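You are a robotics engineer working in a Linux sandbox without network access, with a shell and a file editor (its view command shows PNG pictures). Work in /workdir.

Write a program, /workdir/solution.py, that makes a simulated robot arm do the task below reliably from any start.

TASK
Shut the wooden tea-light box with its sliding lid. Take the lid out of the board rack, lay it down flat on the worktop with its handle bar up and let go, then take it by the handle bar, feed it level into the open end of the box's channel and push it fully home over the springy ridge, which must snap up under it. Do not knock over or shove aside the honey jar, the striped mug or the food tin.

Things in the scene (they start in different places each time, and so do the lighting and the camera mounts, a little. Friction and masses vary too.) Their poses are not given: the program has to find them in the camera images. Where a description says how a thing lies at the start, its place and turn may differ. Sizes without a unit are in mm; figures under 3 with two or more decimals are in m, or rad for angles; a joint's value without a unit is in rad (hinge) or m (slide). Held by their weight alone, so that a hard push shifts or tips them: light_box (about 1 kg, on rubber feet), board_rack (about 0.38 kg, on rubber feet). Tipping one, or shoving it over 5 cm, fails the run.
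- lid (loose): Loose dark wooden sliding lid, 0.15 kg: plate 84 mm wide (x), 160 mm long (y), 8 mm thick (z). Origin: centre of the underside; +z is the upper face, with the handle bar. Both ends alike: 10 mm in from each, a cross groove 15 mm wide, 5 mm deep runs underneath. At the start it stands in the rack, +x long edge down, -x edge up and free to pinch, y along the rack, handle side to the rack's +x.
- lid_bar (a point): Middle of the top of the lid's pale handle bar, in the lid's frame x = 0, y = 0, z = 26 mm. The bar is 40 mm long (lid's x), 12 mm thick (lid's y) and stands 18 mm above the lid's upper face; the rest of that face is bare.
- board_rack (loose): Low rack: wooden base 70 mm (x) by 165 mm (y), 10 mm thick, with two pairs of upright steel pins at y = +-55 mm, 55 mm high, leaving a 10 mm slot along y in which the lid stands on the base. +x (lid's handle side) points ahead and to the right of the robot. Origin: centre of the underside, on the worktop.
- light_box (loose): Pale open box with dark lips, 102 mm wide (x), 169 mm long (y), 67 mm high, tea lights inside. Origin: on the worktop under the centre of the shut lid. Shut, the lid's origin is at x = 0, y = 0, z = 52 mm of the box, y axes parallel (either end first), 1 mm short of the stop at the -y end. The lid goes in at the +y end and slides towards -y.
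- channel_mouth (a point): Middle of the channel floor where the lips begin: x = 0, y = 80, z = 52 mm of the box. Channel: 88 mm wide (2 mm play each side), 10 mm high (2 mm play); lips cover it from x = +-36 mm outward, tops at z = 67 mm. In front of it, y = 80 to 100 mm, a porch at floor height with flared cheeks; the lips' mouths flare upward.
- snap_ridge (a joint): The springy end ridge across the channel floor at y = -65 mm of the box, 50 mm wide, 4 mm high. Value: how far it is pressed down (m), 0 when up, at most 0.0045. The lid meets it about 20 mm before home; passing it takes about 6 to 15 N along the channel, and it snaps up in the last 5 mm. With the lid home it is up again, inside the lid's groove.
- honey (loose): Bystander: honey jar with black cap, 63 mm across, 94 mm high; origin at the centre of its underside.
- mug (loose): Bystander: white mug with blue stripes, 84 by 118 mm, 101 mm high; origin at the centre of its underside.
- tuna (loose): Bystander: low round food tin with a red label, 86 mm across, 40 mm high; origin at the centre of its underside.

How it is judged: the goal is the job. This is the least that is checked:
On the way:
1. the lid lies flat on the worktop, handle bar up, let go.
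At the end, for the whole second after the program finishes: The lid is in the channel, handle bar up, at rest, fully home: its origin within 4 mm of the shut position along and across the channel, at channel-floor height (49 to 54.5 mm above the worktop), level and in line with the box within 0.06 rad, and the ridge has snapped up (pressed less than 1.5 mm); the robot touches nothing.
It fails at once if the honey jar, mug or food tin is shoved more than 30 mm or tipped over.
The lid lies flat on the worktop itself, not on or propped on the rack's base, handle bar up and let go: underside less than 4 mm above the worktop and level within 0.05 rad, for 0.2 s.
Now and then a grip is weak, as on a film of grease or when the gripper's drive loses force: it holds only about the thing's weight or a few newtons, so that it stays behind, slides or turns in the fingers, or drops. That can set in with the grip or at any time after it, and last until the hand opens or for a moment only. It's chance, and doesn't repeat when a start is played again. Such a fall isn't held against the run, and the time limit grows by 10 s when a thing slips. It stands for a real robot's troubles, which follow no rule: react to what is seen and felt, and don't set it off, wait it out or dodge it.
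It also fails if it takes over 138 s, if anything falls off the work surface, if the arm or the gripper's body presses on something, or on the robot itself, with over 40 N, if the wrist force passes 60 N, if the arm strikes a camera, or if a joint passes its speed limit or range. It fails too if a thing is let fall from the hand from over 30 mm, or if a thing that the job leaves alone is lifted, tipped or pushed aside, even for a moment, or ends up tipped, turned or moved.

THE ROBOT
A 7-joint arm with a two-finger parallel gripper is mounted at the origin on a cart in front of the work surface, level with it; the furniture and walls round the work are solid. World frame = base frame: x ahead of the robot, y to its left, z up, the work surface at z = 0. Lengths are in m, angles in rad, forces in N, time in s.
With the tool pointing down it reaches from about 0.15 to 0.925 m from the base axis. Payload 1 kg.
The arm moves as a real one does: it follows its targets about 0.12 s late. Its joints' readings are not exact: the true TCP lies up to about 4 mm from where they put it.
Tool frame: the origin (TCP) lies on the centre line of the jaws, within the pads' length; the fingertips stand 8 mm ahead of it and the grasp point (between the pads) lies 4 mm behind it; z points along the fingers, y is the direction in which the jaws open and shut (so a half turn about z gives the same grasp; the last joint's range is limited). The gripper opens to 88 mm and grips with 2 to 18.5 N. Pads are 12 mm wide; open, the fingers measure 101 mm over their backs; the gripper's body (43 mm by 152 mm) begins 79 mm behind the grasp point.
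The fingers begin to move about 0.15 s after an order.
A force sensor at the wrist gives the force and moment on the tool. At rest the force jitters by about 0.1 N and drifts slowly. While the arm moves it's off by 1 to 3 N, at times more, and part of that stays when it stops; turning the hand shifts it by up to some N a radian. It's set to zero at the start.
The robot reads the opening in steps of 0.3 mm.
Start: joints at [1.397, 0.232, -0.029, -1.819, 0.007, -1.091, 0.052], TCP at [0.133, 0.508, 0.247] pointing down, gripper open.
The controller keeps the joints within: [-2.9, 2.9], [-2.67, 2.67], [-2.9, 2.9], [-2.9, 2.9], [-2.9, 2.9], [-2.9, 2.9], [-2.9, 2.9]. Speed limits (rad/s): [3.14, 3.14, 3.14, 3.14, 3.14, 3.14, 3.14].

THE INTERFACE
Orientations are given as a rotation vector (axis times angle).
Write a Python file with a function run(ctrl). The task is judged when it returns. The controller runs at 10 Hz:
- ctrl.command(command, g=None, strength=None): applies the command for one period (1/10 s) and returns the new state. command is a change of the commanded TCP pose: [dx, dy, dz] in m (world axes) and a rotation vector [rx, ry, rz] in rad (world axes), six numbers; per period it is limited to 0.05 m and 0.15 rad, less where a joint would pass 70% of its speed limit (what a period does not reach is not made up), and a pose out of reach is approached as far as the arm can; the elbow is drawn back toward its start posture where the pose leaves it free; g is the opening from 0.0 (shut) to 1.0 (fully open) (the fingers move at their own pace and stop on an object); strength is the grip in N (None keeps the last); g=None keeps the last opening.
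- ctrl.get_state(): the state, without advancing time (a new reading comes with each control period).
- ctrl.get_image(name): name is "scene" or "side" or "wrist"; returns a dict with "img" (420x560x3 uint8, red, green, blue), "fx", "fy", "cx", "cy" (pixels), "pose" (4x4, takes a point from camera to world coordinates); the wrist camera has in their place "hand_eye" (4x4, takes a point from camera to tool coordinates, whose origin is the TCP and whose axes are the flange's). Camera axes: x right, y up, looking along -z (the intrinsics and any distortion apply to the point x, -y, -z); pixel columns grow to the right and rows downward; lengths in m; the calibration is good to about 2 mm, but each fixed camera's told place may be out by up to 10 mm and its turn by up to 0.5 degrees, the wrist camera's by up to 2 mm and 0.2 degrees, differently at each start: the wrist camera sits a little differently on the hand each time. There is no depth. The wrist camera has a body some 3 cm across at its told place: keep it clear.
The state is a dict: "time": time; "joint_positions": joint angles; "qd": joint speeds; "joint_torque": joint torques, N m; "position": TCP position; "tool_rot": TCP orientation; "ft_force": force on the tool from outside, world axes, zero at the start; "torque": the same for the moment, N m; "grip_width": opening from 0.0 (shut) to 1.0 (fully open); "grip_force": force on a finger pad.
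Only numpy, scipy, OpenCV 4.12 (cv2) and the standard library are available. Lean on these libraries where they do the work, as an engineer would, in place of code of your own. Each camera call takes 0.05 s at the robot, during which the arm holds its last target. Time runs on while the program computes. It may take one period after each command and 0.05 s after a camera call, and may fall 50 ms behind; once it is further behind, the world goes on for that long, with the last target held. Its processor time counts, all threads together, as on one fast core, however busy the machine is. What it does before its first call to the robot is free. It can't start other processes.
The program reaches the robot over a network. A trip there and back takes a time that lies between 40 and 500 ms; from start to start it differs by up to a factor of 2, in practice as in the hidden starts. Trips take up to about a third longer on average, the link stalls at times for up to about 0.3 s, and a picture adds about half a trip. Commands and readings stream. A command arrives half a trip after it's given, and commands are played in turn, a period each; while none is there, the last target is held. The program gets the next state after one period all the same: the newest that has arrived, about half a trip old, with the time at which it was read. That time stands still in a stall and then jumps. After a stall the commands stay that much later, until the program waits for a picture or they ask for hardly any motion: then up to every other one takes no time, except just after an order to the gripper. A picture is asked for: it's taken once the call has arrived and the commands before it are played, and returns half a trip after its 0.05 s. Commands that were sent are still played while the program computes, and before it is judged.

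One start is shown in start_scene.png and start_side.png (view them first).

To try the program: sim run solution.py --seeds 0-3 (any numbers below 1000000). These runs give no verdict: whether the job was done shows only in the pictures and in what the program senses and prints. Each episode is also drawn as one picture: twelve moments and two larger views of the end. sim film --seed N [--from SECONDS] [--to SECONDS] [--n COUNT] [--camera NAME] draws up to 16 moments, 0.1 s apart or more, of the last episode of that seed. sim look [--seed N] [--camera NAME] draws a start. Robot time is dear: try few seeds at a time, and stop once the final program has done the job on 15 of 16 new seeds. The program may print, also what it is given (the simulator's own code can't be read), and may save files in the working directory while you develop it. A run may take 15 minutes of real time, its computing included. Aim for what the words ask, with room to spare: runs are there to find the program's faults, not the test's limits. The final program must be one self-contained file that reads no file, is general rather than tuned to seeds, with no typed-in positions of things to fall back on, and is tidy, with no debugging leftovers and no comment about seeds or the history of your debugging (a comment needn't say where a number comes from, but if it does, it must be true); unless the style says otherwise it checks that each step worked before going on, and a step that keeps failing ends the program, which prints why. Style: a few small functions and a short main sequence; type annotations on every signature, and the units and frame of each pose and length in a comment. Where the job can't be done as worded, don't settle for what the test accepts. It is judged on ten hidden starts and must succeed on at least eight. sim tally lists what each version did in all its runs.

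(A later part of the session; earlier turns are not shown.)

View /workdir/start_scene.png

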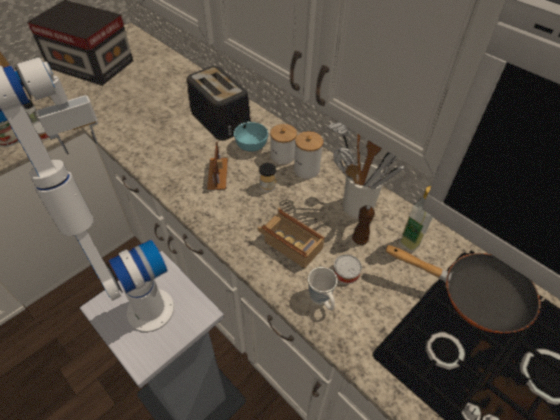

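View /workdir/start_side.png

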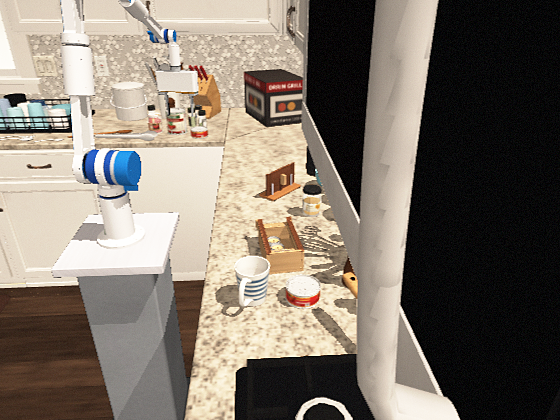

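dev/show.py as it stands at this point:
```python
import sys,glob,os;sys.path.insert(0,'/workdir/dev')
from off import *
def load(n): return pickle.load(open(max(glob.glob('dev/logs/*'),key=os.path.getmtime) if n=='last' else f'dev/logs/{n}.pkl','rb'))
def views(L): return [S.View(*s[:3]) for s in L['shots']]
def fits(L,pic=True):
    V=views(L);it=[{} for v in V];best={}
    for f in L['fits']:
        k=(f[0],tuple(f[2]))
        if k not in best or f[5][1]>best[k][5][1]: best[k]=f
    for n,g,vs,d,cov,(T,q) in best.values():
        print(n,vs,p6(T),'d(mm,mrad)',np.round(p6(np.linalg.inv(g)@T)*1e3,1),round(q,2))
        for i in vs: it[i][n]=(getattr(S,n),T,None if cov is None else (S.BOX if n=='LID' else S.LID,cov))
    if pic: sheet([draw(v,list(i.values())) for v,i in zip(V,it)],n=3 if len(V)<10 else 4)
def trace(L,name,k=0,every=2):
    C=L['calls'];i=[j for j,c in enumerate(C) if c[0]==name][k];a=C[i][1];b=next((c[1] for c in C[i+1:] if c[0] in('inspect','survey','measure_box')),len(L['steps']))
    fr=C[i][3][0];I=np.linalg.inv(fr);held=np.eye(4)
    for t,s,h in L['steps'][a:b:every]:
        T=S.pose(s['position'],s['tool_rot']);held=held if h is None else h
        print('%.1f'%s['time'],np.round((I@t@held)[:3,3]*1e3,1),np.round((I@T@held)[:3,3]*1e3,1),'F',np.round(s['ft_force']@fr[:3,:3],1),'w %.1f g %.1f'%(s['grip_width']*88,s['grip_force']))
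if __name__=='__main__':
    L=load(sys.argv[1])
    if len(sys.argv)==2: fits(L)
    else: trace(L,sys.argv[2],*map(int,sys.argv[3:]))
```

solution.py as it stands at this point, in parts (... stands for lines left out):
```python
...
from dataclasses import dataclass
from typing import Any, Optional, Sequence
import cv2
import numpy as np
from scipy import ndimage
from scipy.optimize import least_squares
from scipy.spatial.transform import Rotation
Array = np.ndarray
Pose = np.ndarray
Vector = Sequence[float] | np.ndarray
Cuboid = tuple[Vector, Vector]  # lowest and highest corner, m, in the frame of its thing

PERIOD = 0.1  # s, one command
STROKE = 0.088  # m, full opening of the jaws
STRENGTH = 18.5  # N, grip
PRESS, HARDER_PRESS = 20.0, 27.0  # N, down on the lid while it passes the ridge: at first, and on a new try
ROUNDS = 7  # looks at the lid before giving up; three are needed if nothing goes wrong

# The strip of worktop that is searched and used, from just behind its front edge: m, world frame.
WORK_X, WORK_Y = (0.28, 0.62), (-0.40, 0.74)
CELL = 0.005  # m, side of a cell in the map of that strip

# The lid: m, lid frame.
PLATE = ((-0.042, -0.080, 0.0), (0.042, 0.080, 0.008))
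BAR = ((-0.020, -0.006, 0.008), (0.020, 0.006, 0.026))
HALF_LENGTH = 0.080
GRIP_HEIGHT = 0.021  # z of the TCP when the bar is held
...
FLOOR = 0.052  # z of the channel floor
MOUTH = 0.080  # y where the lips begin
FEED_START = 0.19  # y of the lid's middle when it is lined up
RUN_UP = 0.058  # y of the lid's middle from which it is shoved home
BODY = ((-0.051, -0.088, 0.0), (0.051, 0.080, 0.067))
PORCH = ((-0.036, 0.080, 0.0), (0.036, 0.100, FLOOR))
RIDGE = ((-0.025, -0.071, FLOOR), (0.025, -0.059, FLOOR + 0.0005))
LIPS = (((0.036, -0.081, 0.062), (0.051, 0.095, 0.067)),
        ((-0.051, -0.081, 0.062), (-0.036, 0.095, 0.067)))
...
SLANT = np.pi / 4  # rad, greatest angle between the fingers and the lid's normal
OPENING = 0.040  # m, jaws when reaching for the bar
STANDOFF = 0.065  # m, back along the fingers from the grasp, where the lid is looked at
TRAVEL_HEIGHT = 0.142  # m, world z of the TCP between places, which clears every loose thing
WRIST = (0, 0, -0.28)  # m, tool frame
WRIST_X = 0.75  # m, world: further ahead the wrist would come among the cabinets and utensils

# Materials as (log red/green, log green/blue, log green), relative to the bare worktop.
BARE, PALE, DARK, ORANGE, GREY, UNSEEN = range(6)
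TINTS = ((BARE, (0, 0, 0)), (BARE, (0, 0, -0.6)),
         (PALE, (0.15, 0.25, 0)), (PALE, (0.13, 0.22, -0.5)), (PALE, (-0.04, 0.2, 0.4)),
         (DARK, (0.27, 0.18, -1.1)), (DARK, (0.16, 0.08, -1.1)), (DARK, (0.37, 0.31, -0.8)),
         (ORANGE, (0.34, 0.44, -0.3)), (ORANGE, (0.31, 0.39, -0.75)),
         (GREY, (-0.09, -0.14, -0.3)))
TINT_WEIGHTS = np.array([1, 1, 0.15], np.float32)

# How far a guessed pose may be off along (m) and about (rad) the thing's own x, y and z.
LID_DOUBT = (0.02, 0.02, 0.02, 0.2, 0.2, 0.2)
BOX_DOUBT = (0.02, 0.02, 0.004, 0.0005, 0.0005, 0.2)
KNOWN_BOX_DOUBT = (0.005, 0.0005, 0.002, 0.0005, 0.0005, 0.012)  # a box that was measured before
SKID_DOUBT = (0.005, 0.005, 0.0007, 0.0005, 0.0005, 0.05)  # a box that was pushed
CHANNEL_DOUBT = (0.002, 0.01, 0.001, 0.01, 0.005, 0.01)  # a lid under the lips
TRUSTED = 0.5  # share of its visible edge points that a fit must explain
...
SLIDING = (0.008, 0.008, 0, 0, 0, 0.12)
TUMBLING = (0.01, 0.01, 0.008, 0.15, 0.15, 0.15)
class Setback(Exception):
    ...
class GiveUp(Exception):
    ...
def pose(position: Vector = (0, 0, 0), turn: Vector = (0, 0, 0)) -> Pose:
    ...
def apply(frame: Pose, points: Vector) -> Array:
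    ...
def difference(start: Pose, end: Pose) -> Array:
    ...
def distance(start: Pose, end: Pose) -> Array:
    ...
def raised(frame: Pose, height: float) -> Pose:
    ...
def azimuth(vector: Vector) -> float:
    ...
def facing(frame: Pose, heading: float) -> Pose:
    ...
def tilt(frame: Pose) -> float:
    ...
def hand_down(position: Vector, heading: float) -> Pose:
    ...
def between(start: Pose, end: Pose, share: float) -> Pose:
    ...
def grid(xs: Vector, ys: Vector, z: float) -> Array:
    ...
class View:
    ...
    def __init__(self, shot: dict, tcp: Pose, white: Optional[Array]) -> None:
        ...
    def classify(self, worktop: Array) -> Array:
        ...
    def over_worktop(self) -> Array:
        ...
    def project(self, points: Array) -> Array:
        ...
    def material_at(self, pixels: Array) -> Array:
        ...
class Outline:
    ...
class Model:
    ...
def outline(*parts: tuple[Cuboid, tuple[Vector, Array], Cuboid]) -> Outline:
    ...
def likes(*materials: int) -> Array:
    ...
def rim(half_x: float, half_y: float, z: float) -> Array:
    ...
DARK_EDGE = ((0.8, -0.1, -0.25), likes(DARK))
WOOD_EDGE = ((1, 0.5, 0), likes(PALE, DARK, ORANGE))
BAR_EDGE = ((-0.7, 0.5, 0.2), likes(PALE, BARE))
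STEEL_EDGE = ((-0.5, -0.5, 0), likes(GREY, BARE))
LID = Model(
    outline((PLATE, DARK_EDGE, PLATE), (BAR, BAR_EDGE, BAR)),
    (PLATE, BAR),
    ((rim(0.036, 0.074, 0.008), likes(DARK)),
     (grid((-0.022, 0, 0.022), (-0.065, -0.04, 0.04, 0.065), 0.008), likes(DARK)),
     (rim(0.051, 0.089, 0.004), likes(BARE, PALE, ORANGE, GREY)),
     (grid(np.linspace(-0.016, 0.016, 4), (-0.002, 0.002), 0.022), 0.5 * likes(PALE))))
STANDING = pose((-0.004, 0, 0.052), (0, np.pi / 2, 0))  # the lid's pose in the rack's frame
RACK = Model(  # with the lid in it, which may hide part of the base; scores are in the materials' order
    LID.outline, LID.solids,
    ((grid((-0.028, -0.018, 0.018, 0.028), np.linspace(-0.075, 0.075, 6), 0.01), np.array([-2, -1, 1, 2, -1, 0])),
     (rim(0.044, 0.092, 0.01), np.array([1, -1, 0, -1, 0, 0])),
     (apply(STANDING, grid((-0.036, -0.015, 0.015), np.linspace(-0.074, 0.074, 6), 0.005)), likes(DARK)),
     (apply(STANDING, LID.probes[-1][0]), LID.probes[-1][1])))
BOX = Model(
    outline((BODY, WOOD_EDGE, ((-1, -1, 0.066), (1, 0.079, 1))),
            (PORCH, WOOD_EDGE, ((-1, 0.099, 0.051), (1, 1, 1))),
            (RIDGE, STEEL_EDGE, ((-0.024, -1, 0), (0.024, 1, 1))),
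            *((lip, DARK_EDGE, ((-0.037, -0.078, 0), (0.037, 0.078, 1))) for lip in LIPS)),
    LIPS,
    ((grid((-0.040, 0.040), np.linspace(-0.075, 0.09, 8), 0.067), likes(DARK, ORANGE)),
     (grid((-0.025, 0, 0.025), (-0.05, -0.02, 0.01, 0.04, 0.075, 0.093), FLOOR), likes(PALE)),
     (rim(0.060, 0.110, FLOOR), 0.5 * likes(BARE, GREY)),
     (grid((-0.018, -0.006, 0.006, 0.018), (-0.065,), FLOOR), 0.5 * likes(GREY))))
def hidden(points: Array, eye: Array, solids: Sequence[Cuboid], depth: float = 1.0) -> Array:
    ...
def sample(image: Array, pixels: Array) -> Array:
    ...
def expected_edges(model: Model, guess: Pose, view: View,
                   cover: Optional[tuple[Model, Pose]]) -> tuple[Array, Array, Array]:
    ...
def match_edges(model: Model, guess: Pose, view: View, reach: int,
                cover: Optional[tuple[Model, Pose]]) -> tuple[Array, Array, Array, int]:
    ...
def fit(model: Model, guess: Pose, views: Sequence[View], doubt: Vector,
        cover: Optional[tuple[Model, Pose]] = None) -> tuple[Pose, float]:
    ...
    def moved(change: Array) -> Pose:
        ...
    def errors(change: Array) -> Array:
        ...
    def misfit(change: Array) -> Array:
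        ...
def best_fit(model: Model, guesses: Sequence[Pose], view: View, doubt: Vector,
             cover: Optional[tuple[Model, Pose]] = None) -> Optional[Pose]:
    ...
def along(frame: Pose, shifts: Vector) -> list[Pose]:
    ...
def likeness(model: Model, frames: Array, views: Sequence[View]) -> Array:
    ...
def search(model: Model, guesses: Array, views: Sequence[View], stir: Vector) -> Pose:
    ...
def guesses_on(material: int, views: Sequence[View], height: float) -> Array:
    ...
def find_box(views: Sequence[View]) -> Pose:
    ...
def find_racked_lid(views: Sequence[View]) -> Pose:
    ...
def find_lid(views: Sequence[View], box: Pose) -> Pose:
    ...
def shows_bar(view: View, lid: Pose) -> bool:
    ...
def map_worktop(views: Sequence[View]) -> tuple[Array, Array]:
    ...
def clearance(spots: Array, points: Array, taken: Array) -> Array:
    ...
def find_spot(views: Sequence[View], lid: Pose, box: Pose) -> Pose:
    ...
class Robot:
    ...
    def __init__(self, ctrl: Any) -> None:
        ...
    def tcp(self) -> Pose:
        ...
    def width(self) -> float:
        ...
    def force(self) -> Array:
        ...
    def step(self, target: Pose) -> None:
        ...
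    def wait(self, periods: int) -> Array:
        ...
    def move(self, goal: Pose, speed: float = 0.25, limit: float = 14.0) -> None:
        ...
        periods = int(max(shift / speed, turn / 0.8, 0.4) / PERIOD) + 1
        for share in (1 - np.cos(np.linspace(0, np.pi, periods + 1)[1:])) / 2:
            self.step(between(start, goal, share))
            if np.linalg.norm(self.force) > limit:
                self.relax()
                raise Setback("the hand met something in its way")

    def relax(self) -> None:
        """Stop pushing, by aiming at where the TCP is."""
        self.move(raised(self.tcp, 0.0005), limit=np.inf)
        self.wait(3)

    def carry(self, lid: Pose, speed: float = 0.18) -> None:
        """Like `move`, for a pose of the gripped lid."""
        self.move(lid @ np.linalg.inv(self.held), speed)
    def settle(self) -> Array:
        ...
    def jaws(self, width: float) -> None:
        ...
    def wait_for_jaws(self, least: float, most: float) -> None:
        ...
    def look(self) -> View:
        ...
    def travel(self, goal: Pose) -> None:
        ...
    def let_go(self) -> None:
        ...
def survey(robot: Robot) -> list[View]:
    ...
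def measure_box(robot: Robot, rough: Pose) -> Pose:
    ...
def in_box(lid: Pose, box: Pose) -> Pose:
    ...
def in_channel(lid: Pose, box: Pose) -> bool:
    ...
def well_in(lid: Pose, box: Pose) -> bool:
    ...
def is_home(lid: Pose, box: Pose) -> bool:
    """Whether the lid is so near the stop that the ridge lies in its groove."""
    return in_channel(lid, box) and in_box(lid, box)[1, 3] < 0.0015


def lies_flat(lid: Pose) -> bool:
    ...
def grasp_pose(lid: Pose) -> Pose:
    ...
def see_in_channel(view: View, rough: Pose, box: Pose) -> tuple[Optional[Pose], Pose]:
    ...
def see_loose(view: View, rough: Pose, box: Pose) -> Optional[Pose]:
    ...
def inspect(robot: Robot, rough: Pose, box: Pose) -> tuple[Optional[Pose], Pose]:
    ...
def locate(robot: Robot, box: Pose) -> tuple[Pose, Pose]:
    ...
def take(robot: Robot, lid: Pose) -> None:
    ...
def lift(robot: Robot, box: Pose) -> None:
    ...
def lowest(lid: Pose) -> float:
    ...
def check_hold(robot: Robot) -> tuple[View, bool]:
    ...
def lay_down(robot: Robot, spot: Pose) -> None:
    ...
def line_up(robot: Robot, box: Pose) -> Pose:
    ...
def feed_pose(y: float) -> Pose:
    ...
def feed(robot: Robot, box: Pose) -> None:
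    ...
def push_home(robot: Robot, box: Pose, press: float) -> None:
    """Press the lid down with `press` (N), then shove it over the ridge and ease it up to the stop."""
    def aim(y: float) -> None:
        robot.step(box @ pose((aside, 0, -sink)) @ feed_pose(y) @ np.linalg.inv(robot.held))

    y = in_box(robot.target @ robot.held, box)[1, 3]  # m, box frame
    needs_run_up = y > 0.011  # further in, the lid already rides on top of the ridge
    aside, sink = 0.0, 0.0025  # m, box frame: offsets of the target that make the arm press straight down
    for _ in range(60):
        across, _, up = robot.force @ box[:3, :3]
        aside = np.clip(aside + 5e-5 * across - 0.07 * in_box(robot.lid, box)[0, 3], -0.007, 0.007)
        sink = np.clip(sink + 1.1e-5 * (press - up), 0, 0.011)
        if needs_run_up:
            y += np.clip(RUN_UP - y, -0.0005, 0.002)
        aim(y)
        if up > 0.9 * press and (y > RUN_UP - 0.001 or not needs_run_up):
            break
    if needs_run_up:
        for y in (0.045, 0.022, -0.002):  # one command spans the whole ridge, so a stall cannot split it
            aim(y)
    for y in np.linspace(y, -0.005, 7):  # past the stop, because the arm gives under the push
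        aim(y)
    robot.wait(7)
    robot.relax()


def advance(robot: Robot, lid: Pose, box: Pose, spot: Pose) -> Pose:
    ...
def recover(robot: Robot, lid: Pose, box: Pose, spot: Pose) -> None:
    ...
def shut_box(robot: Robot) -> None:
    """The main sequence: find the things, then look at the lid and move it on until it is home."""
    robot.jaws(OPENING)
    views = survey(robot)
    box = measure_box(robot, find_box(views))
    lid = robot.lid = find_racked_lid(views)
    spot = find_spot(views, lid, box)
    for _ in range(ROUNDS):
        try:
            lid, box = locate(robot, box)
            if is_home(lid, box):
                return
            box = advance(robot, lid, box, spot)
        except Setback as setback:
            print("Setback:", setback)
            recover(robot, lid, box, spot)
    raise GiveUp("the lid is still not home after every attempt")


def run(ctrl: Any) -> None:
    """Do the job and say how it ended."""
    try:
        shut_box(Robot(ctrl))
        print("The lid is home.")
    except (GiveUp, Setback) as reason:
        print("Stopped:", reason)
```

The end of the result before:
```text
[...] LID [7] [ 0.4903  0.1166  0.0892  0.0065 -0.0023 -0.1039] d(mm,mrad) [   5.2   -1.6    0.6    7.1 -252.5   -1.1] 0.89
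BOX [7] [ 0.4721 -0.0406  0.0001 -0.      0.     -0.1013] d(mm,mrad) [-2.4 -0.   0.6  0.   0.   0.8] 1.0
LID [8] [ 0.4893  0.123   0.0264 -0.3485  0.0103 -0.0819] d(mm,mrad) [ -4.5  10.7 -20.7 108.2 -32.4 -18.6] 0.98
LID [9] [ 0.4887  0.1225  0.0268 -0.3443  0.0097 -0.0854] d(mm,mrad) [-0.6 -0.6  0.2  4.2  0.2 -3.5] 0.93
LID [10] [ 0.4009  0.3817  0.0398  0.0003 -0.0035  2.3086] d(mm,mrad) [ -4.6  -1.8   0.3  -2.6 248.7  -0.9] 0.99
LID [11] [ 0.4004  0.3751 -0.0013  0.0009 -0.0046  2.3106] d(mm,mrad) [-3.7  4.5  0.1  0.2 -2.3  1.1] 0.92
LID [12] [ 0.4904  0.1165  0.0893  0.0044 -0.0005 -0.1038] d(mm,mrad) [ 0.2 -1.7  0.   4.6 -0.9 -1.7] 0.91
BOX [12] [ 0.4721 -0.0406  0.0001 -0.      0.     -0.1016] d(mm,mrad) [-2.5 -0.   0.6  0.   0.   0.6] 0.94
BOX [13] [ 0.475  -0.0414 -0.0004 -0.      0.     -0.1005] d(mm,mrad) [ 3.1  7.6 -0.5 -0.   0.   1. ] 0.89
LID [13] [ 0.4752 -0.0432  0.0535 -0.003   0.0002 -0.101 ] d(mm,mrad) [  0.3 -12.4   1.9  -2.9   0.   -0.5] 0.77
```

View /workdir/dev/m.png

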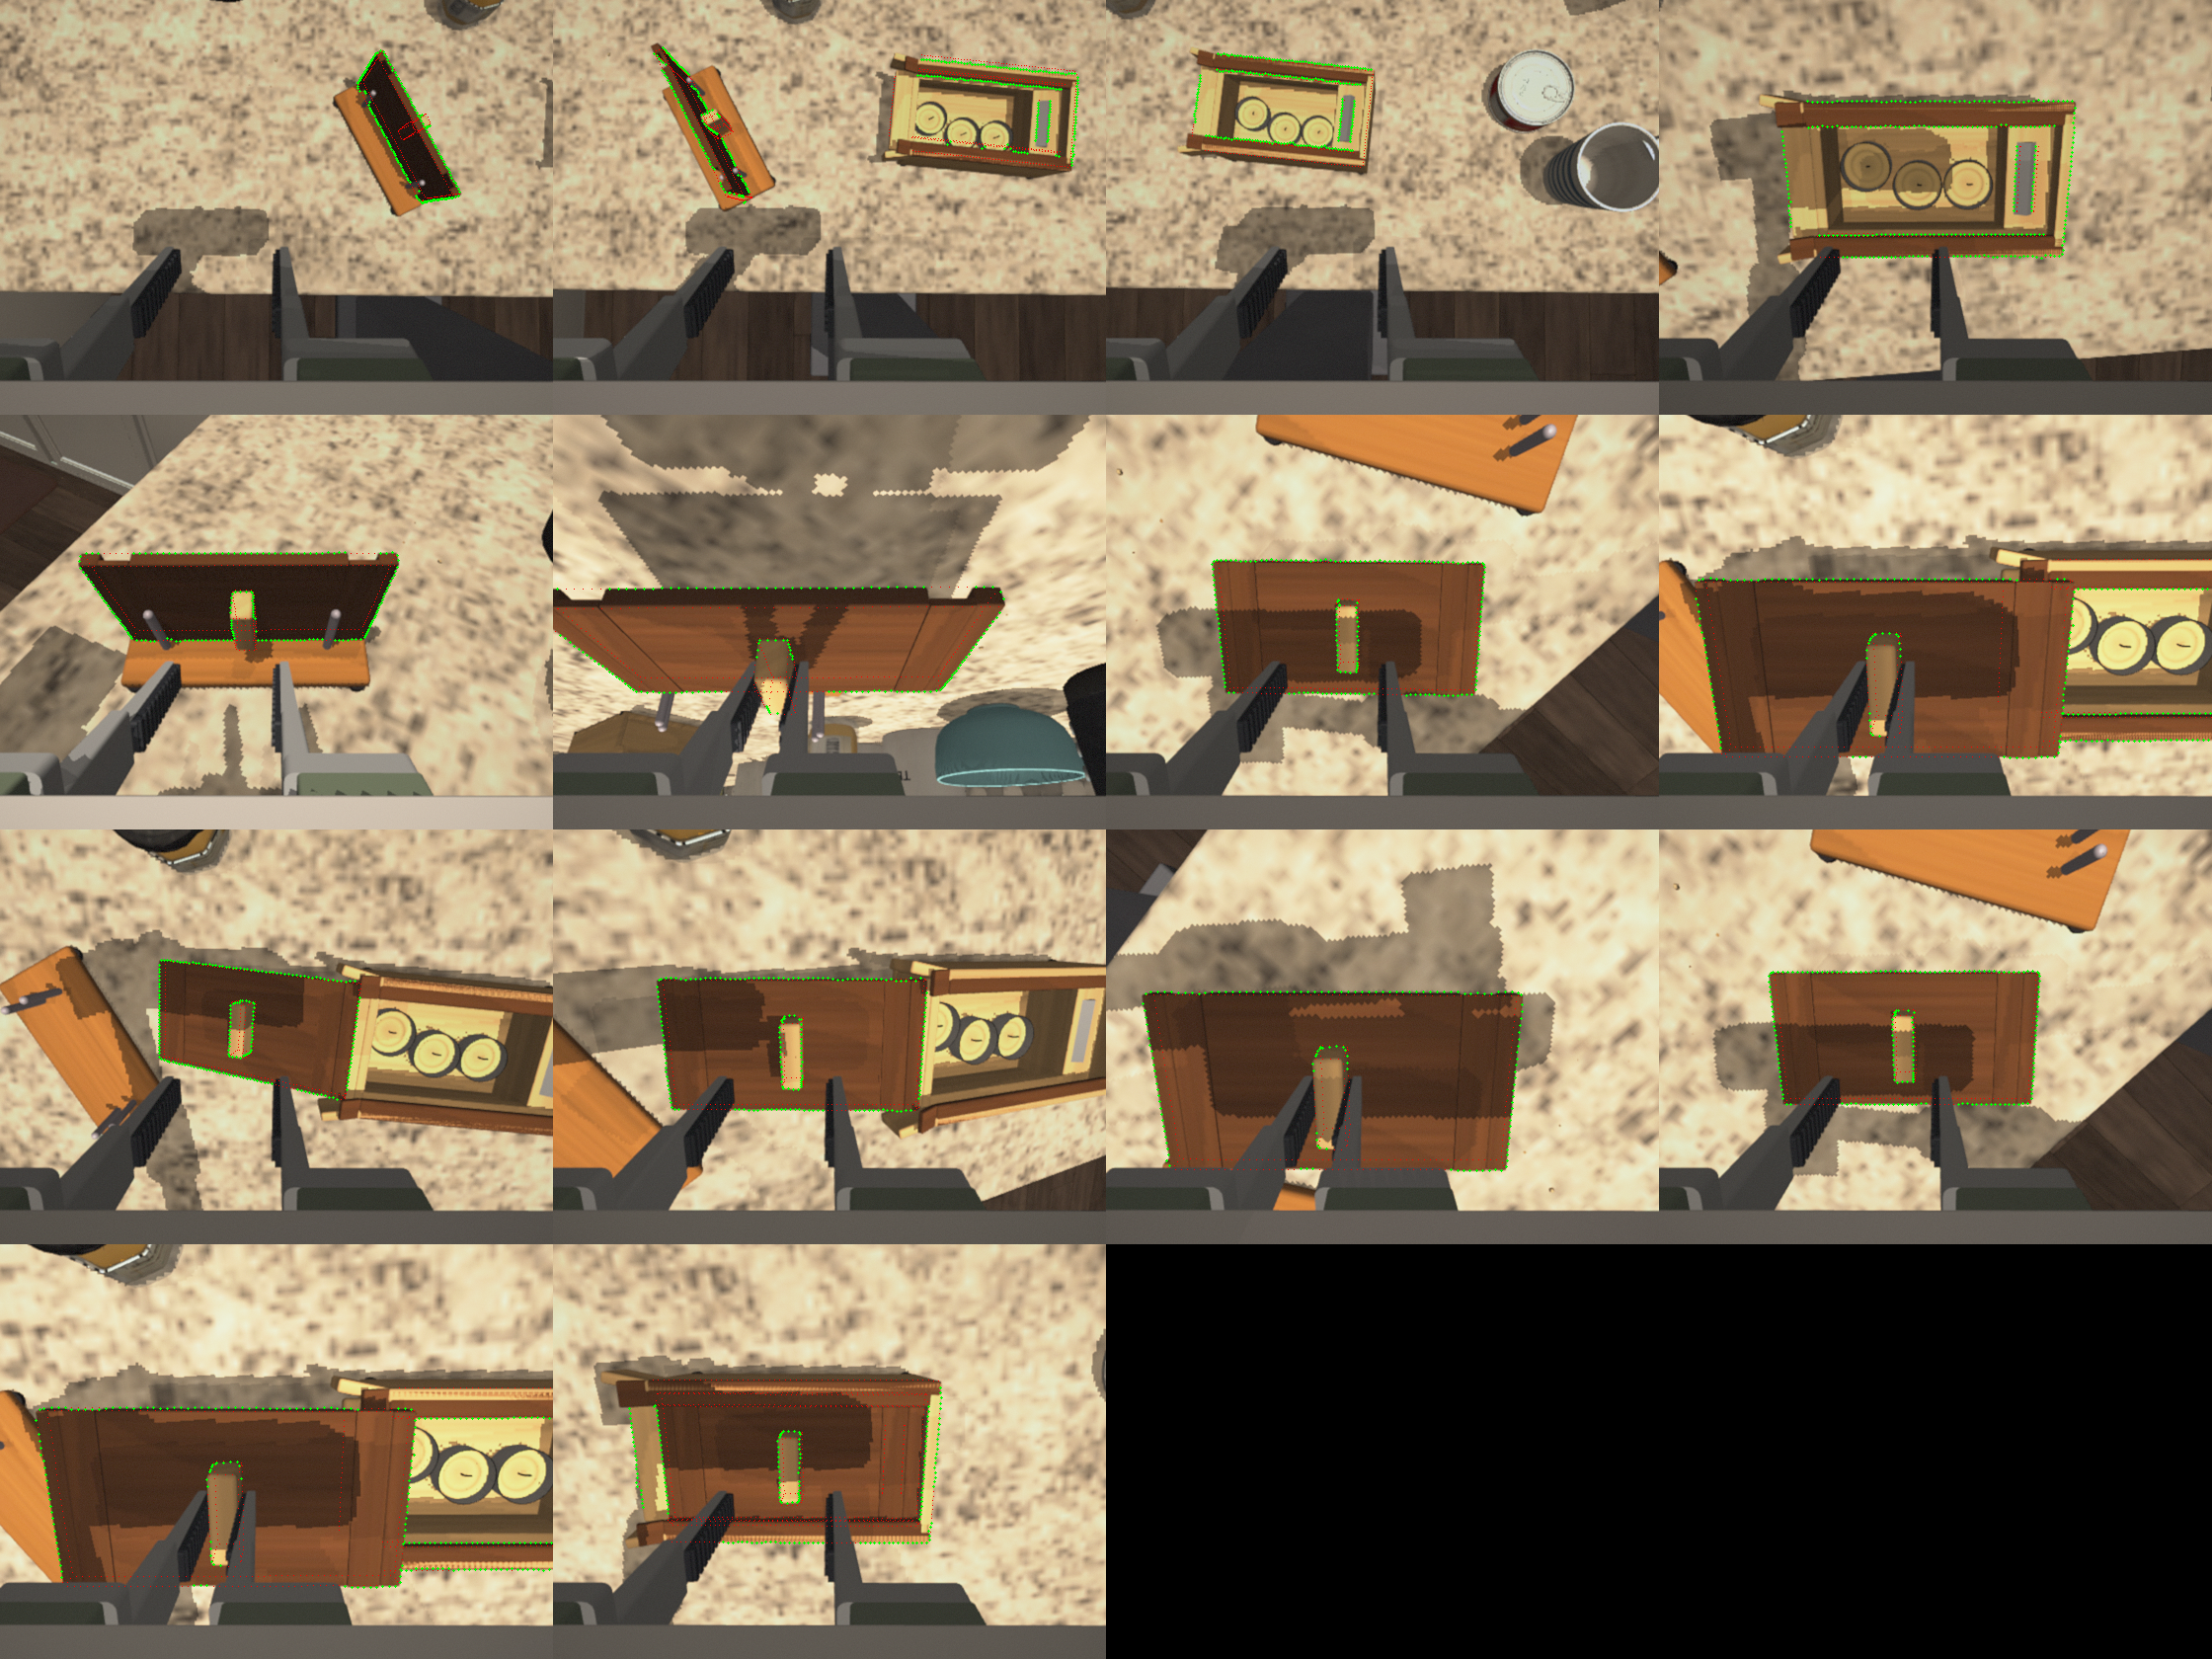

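```bash
cd /workdir; python3 - <<'E'
s=open('solution.py').read()
def rep(a,b):
    global s
    assert s.count(a)==1,a
    s=s.replace(a,b)
rep('''    def relax(self) -> None:
        """Stop pushing, by aiming at where the TCP is."""
        self.move(raised(self.tcp, 0.0005), limit=np.inf)''','''    def relax(self, rise: float = 0.0005) -> None:
        """Stop pushing, by aiming `rise` (m) above where the TCP is."""
        self.move(raised(self.tcp, rise), limit=np.inf)''')
rep('''    robot.wait(7)
    robot.relax()''','''    robot.wait(7)
    robot.relax(0.0018)''')
rep("[1, 3] < 0.0015","[1, 3] < 0.0003")
rep('''three are needed if nothing goes wrong
''','''three are needed if nothing goes wrong
LAST_START = 123.0  # s, after which there is no time for another step
''')
rep('''            box = advance(''','''            if robot.state["time"] > LAST_START:
                raise GiveUp("the lid is not home and time has run out")
            box = advance(''')
rep("(PALE, (-0.04, 0.2, 0.4))","(PALE, (-0.06, 0.19, 0.35))")
open('solution.py','w').write(s)
E
cat > dev/f3.py <<'E'
# lid lost over the rack while being carried
_lu=line_up;_fr=find_racked_lid;_n={'f':0}
def find_racked_lid(v):
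    r=_fr(v);_n.setdefault('rack',r@np.linalg.inv(STANDING));return r
def line_up(robot,box):
    _n['f']+=1
    if _n['f']==1:
        R=_n['rack'];P=facing(pose(apply(R,(.03,-.045,0)),(0,0,azimuth(R[:,0])+.9)),0.)
        robot.carry(raised(P,.12-P[2,3]));robot.carry(raised(P,.069-P[2,3]),.05);robot.settle()
        robot.ctrl.command(np.zeros(6),g=.04/STROKE);robot.wait(5);robot.move(raised(robot.target,.05));robot.jaws(0);robot.wait(20)
    return _lu(robot,box)
E
python3 dev/mk.py dev/f3.py; sim run dev/w.py --seeds 6 | cut -c1-600; python3 dev/show.py last
```

View /workdir/dev/m.png

```text
seed 6: ran (119.67 s, 1.68 s of it while the program computed)
  peaks (forces smoothed over 0.04 s; joint_speed as a share of its limit): {'wrist_N': 20.12, 'joint_speed': 0.48}
  printed:
    log 19420775
      lid [439.8 412.7  54.1] tilt 1.580 in box [ -64.9  598.3   53.2 1606.1 -900.2 1583.9] box [ 463.6 -188.7    0.9]
      lid [458.6  98.3   1.2] tilt 0.007 in box [  -24.6   286.      0.3     7.2     1.6 -1314.9] box [ 463.6 -188.7    0.9]
    Setback: the lid slipped out of the jaws
      lid [442.  338.8   8.8] tilt 0.108 in box [ -57.6  524.7    7.9   80.7   72.9 -443.1] box [ 463.6 -188.7    0.9]
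      lid [457.   98.9   1.1] tilt 0.007 in box [  -26.2   286.4     0.2     6.8     2.4 -1308.6] box [ 463.6 -188.7    0.9]
      lid [ 463.1 -190.8   55.6] tilt 0.003 in box [-0.5 -1.8 54.3 -3.4 -0.1 -1.1] box [ 463.7 -189.     1.3]
    The lid is home.
    survey@0 measure_box@12 inspect@16 take@22 lift@25 lay_down@26 inspect@36 take@44 lift@49 line_up@50 !Setback('the lid slipped out of the jaws')@56 recover@56 inspect@58 take@65 lift@68 lay_down@69 inspect@81 take@89 lift@94 line_up@95 feed@100 push_home@107 inspect@116
seed 6 drawn, picture: /workdir/pics/film_28_6.png
1 run
BOX [0, 1, 2] [ 0.4628 -0.1885 -0.0004 -0.     -0.     -0.0583] d(mm,mrad) [ 2.2  0.5 -0.4 -0.  -0.   7.3] 0.78
BOX [3] [ 0.4636 -0.1887  0.0009 -0.     -0.     -0.0685] d(mm,mrad) [  0.8  -0.1   1.3  -0.   -0.  -10.2] 0.88
LID [0, 1, 2] [ 0.4405  0.4128  0.0539  0.8614  1.3935 -0.8561] d(mm,mrad) [ -1.9   2.6  -1.3 -24.3   0.8   3.3] 0.77
LID [4] [ 0.4398  0.4127  0.0541  0.8544  1.4089 -0.8574] d(mm,mrad) [ -0.2  -0.7  -0.2  -5.9   8.6 -11.3] 0.85
LID [5] [0.4612 0.1006 0.0402 0.0031 0.0047 1.7677] d(mm,mrad) [ 0.4 -1.3  0.3  4.7  0.9  3.9] 0.9
LID [6] [ 0.4586  0.0983  0.0012  0.0015 -0.0077  1.7582] d(mm,mrad) [-0.4  2.5  1.6 -2.3 -8.4 -4.6] 0.92
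LID [7] [ 0.4422  0.339   0.0092  0.0745  0.0652 -0.5099] d(mm,mrad) [ -12.7   19.5  -43.8  338.9  160.4 -122. ] 0.88
LID [8] [ 0.442   0.3388  0.0088  0.0833  0.0702 -0.5115] d(mm,mrad) [ 0.  -0.4 -0.3  7.3  7.  -1.6] 0.86
LID [9] [ 0.4616  0.1006  0.0403  0.0043 -0.0012  1.7641] d(mm,mrad) [-11.5  -1.7   3.8   1.5 596.4  -0.5] 0.97
LID [10] [ 0.457   0.0989  0.0011  0.0023 -0.0073  1.7645] d(mm,mrad) [ 4.4 -3.6 -3.1 -5.7 20.6 15. ] 0.92
LID [11] [ 0.4747 -0.0308  0.0908  0.0038 -0.0014 -0.0691] d(mm,mrad) [ 0.3 -1.7 -0.1  3.9 -1.3 -0.7] 0.88
BOX [11] [ 0.4613 -0.1885  0.0013 -0.     -0.     -0.0698] d(mm,mrad) [-2.2  0.   0.4 -0.   0.  -1.3] 0.99
BOX [12] [ 0.4637 -0.189   0.0013 -0.     -0.     -0.0691] d(mm,mrad) [ 2.4  7.7 -0.  -0.   0.   0.7] 0.99
LID [12] [ 0.4631 -0.1908  0.0556 -0.0035 -0.     -0.0702] d(mm,mrad) [-0.5 -0.3  2.3 -3.4 -0.1 -1.1] 0.69
```

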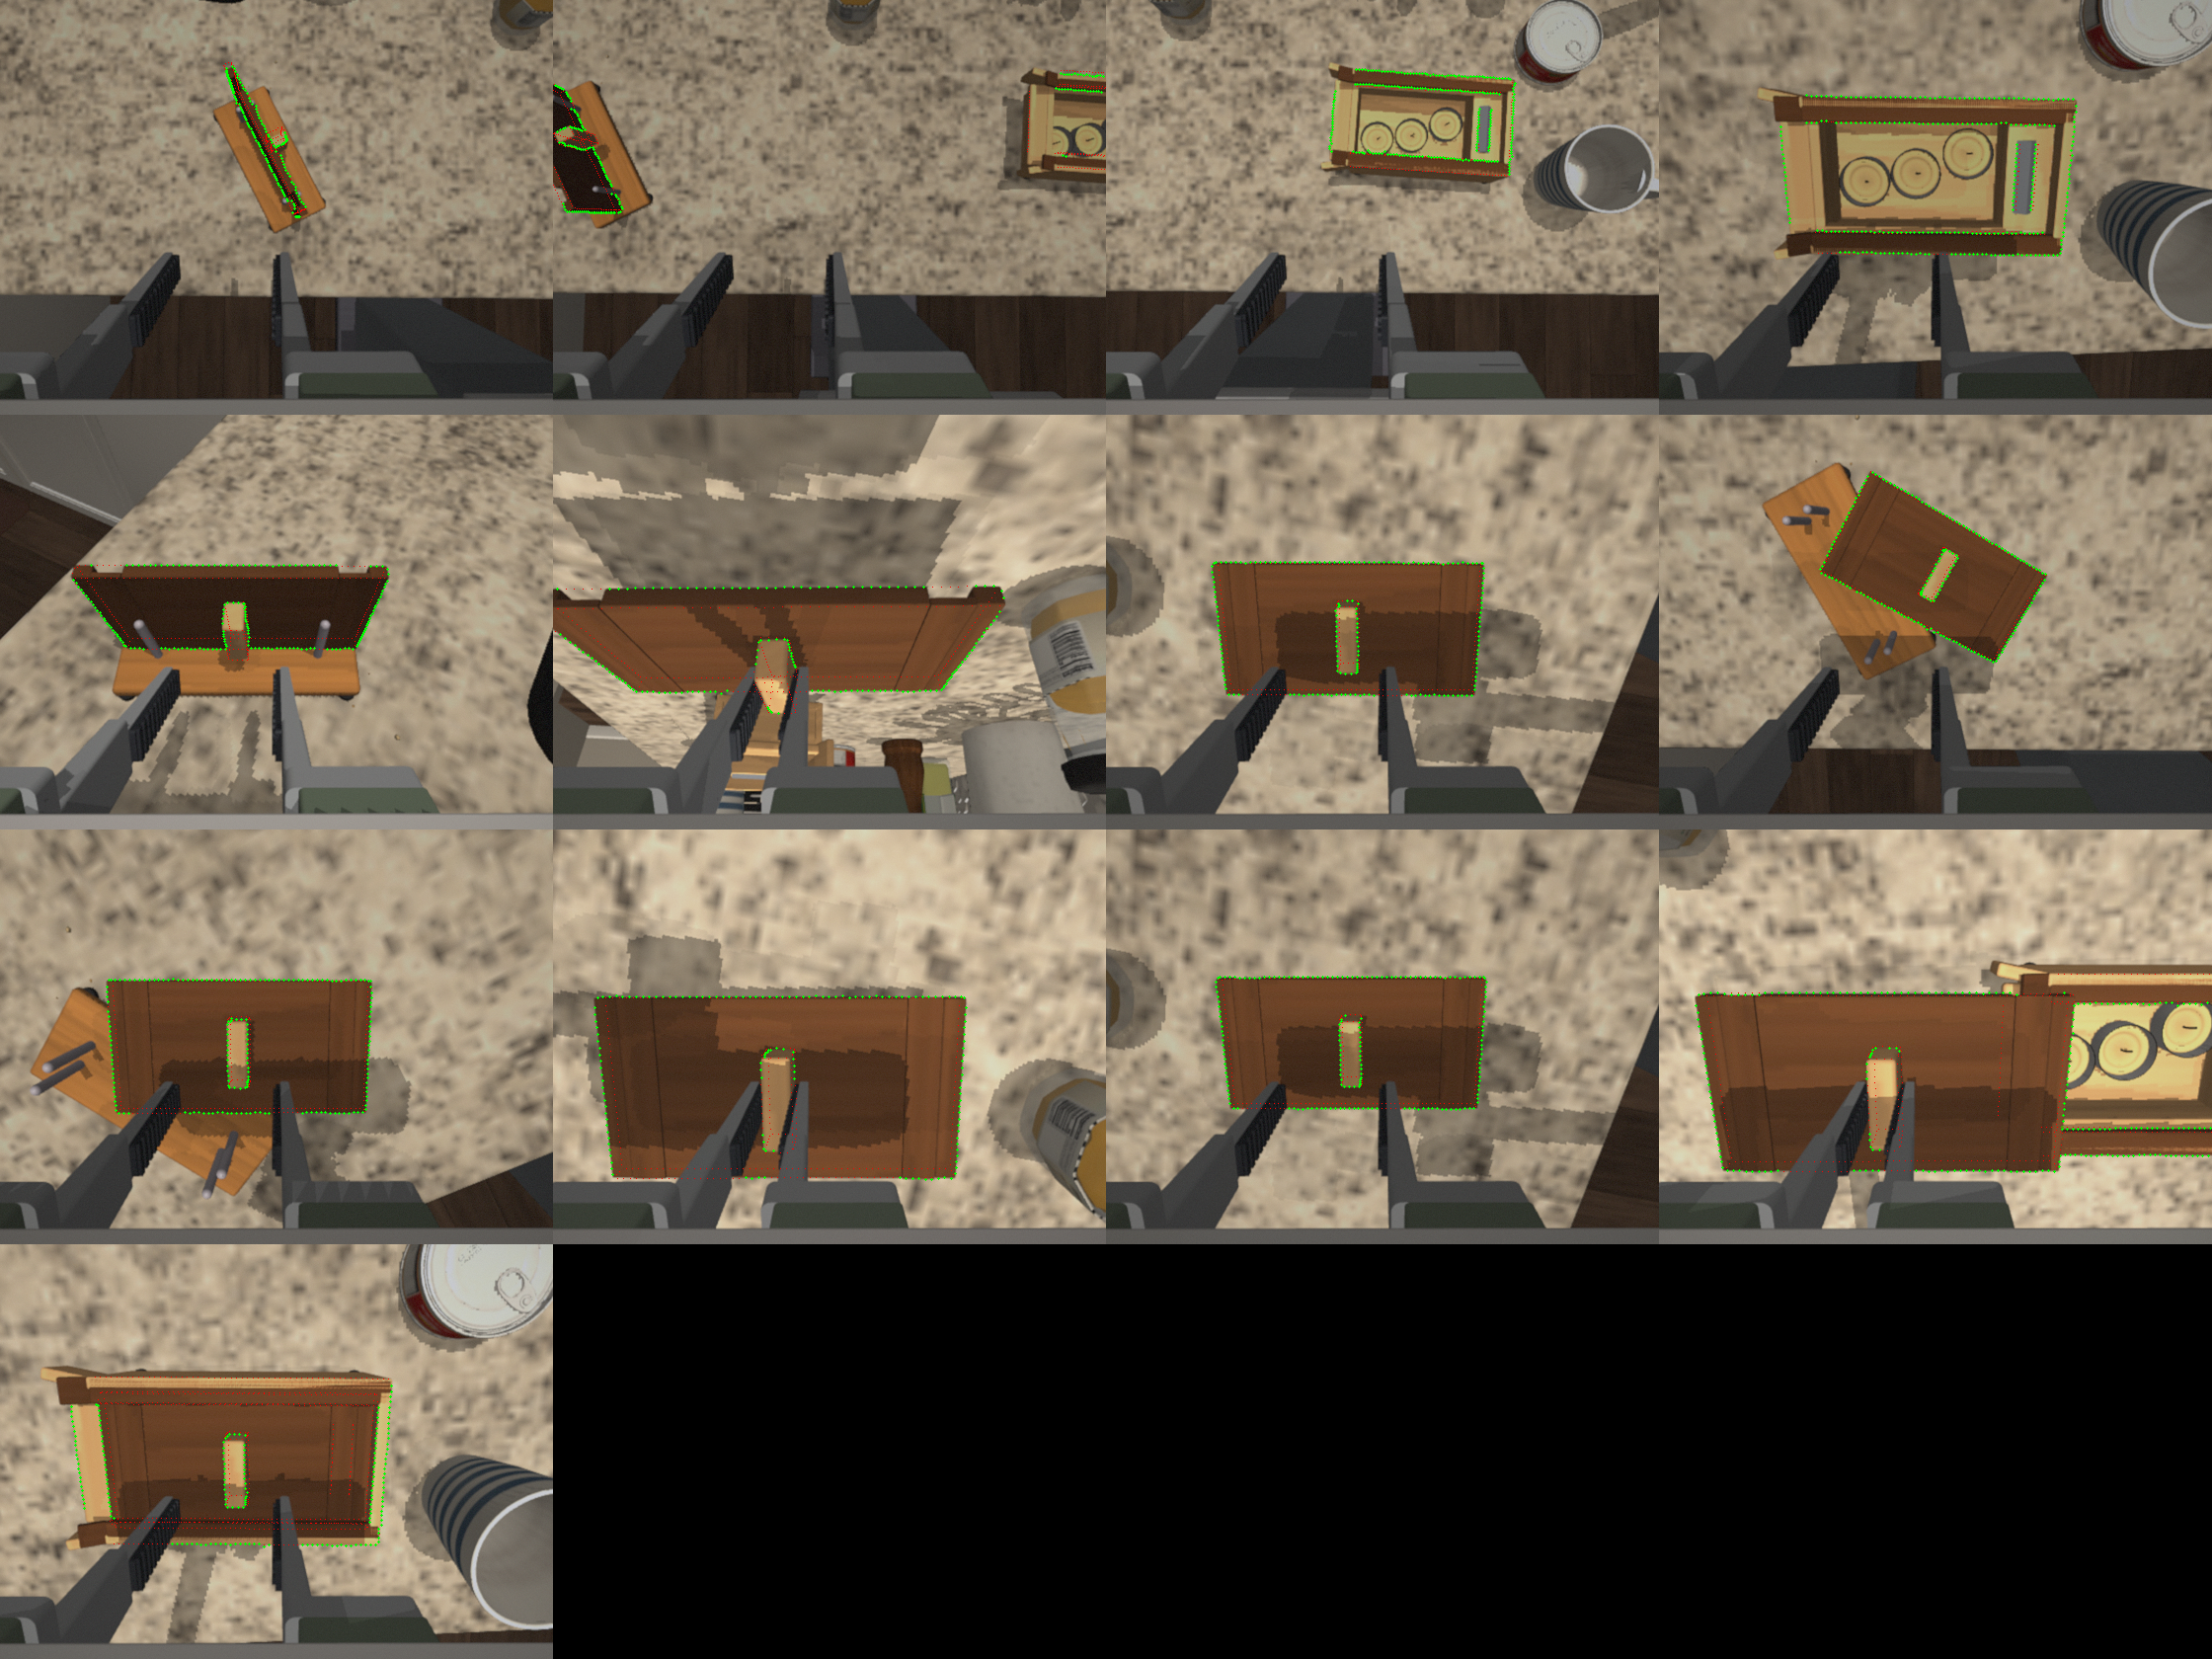

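```bash
cd /workdir; python3 - <<'E'
s=open('solution.py').read()
def rep(a,b):
    global s
    assert s.count(a)==1,a
    s=s.replace(a,b)
rep("    box = measure_box(robot, find_box(views))","    box = first_box = measure_box(robot, find_box(views))")
rep('''            if is_home(lid, box):
                return
''','''            if is_home(lid, box):
                print(f"The lid is home, at y = {1000 * in_box(lid, box)[1, 3]:.1f} mm of the box, "
                      f"which has moved {1000 * distance(first_box, box)[0]:.1f} mm.")
                return
''')
rep('''        print("The lid is home.")
''','')
rep('"""Do the job and say how it ended."""','"""Do the job, or say why it was given up."""')
open('solution.py','w').write(s)
E
python3 -m pyflakes solution.py; awk 'length>120{print FNR}' solution.py; sim run solution.py --seeds 1000-1007 | cut -c1-300
```

```text
seed 1000: ran (80.67 s, 1.12 s of it while the program computed)
  peaks (forces smoothed over 0.04 s; joint_speed as a share of its limit): {'wrist_N': 21.47, 'joint_speed': 0.64}
  printed:
    The lid is home, at y = -1.8 mm of the box, which has moved 1.3 mm.
seed 1001: ran (80.66 s, 1.24 s of it while the program computed)
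  peaks (forces smoothed over 0.04 s; joint_speed as a share of its limit): {'wrist_N': 25.06, 'joint_speed': 0.51}
  printed:
    The lid is home, at y = -1.6 mm of the box, which has moved 0.6 mm.
seed 1002: ran (104.06 s, 1.54 s of it while the program computed)
  peaks (forces smoothed over 0.04 s; joint_speed as a share of its limit): {'wrist_N': 25.13, 'joint_speed': 0.64}
  printed:
    Setback: the channel is not where it was
    The lid is home, at y = -1.4 mm of the box, which has moved 0.6 mm.
seed 1003: ran (75.0 s, 1.25 s of it while the program computed)
  peaks (forces smoothed over 0.04 s; joint_speed as a share of its limit): {'wrist_N': 29.02, 'joint_speed': 0.46}
  printed:
    The lid is home, at y = -1.1 mm of the box, which has moved 0.3 mm.
seed 1004: ran (84.81 s, 1.14 s of it while the program computed)
  peaks (forces smoothed over 0.04 s; joint_speed as a share of its limit): {'wrist_N': 22.27, 'joint_speed': 0.49}
  printed:
    The lid is home, at y = -1.0 mm of the box, which has moved 0.7 mm.
seed 1005: ran (79.43 s, 1.11 s of it while the program computed)
  peaks (forces smoothed over 0.04 s; joint_speed as a share of its limit): {'wrist_N': 22.34, 'joint_speed': 0.51}
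  printed:
    The lid is home, at y = -1.5 mm of the box, which has moved 1.6 mm.
seed 1006: ran (66.02 s, 1.13 s of it while the program computed)
  peaks (forces smoothed over 0.04 s; joint_speed as a share of its limit): {'wrist_N': 21.97, 'joint_speed': 0.54}
  printed:
    The lid is home, at y = -1.9 mm of the box, which has moved 0.8 mm.
seed 1007: ran (73.53 s, 1.13 s of it while the program computed)
  peaks (forces smoothed over 0.04 s; joint_speed as a share of its limit): {'wrist_N': 20.89, 'joint_speed': 0.62}
  printed:
    The lid is home, at y = -1.6 mm of the box, which has moved 1.6 mm.
seed 1000 drawn, picture: /workdir/pics/film_36_1000.png
seed 1001 drawn, picture: /workdir/pics/film_36_1001.png
seed 1002 drawn, picture: /workdir/pics/film_36_1002.png
seed 1003 drawn, picture: /workdir/pics/film_36_1003.png
seed 1004 drawn, picture: /workdir/pics/film_36_1004.png
seed 1005 drawn, picture: /workdir/pics/film_36_1005.png
seed 1006 drawn, picture: /workdir/pics/film_36_1006.png
seed 1007 drawn, picture: /workdir/pics/film_36_1007.png
8 run
```

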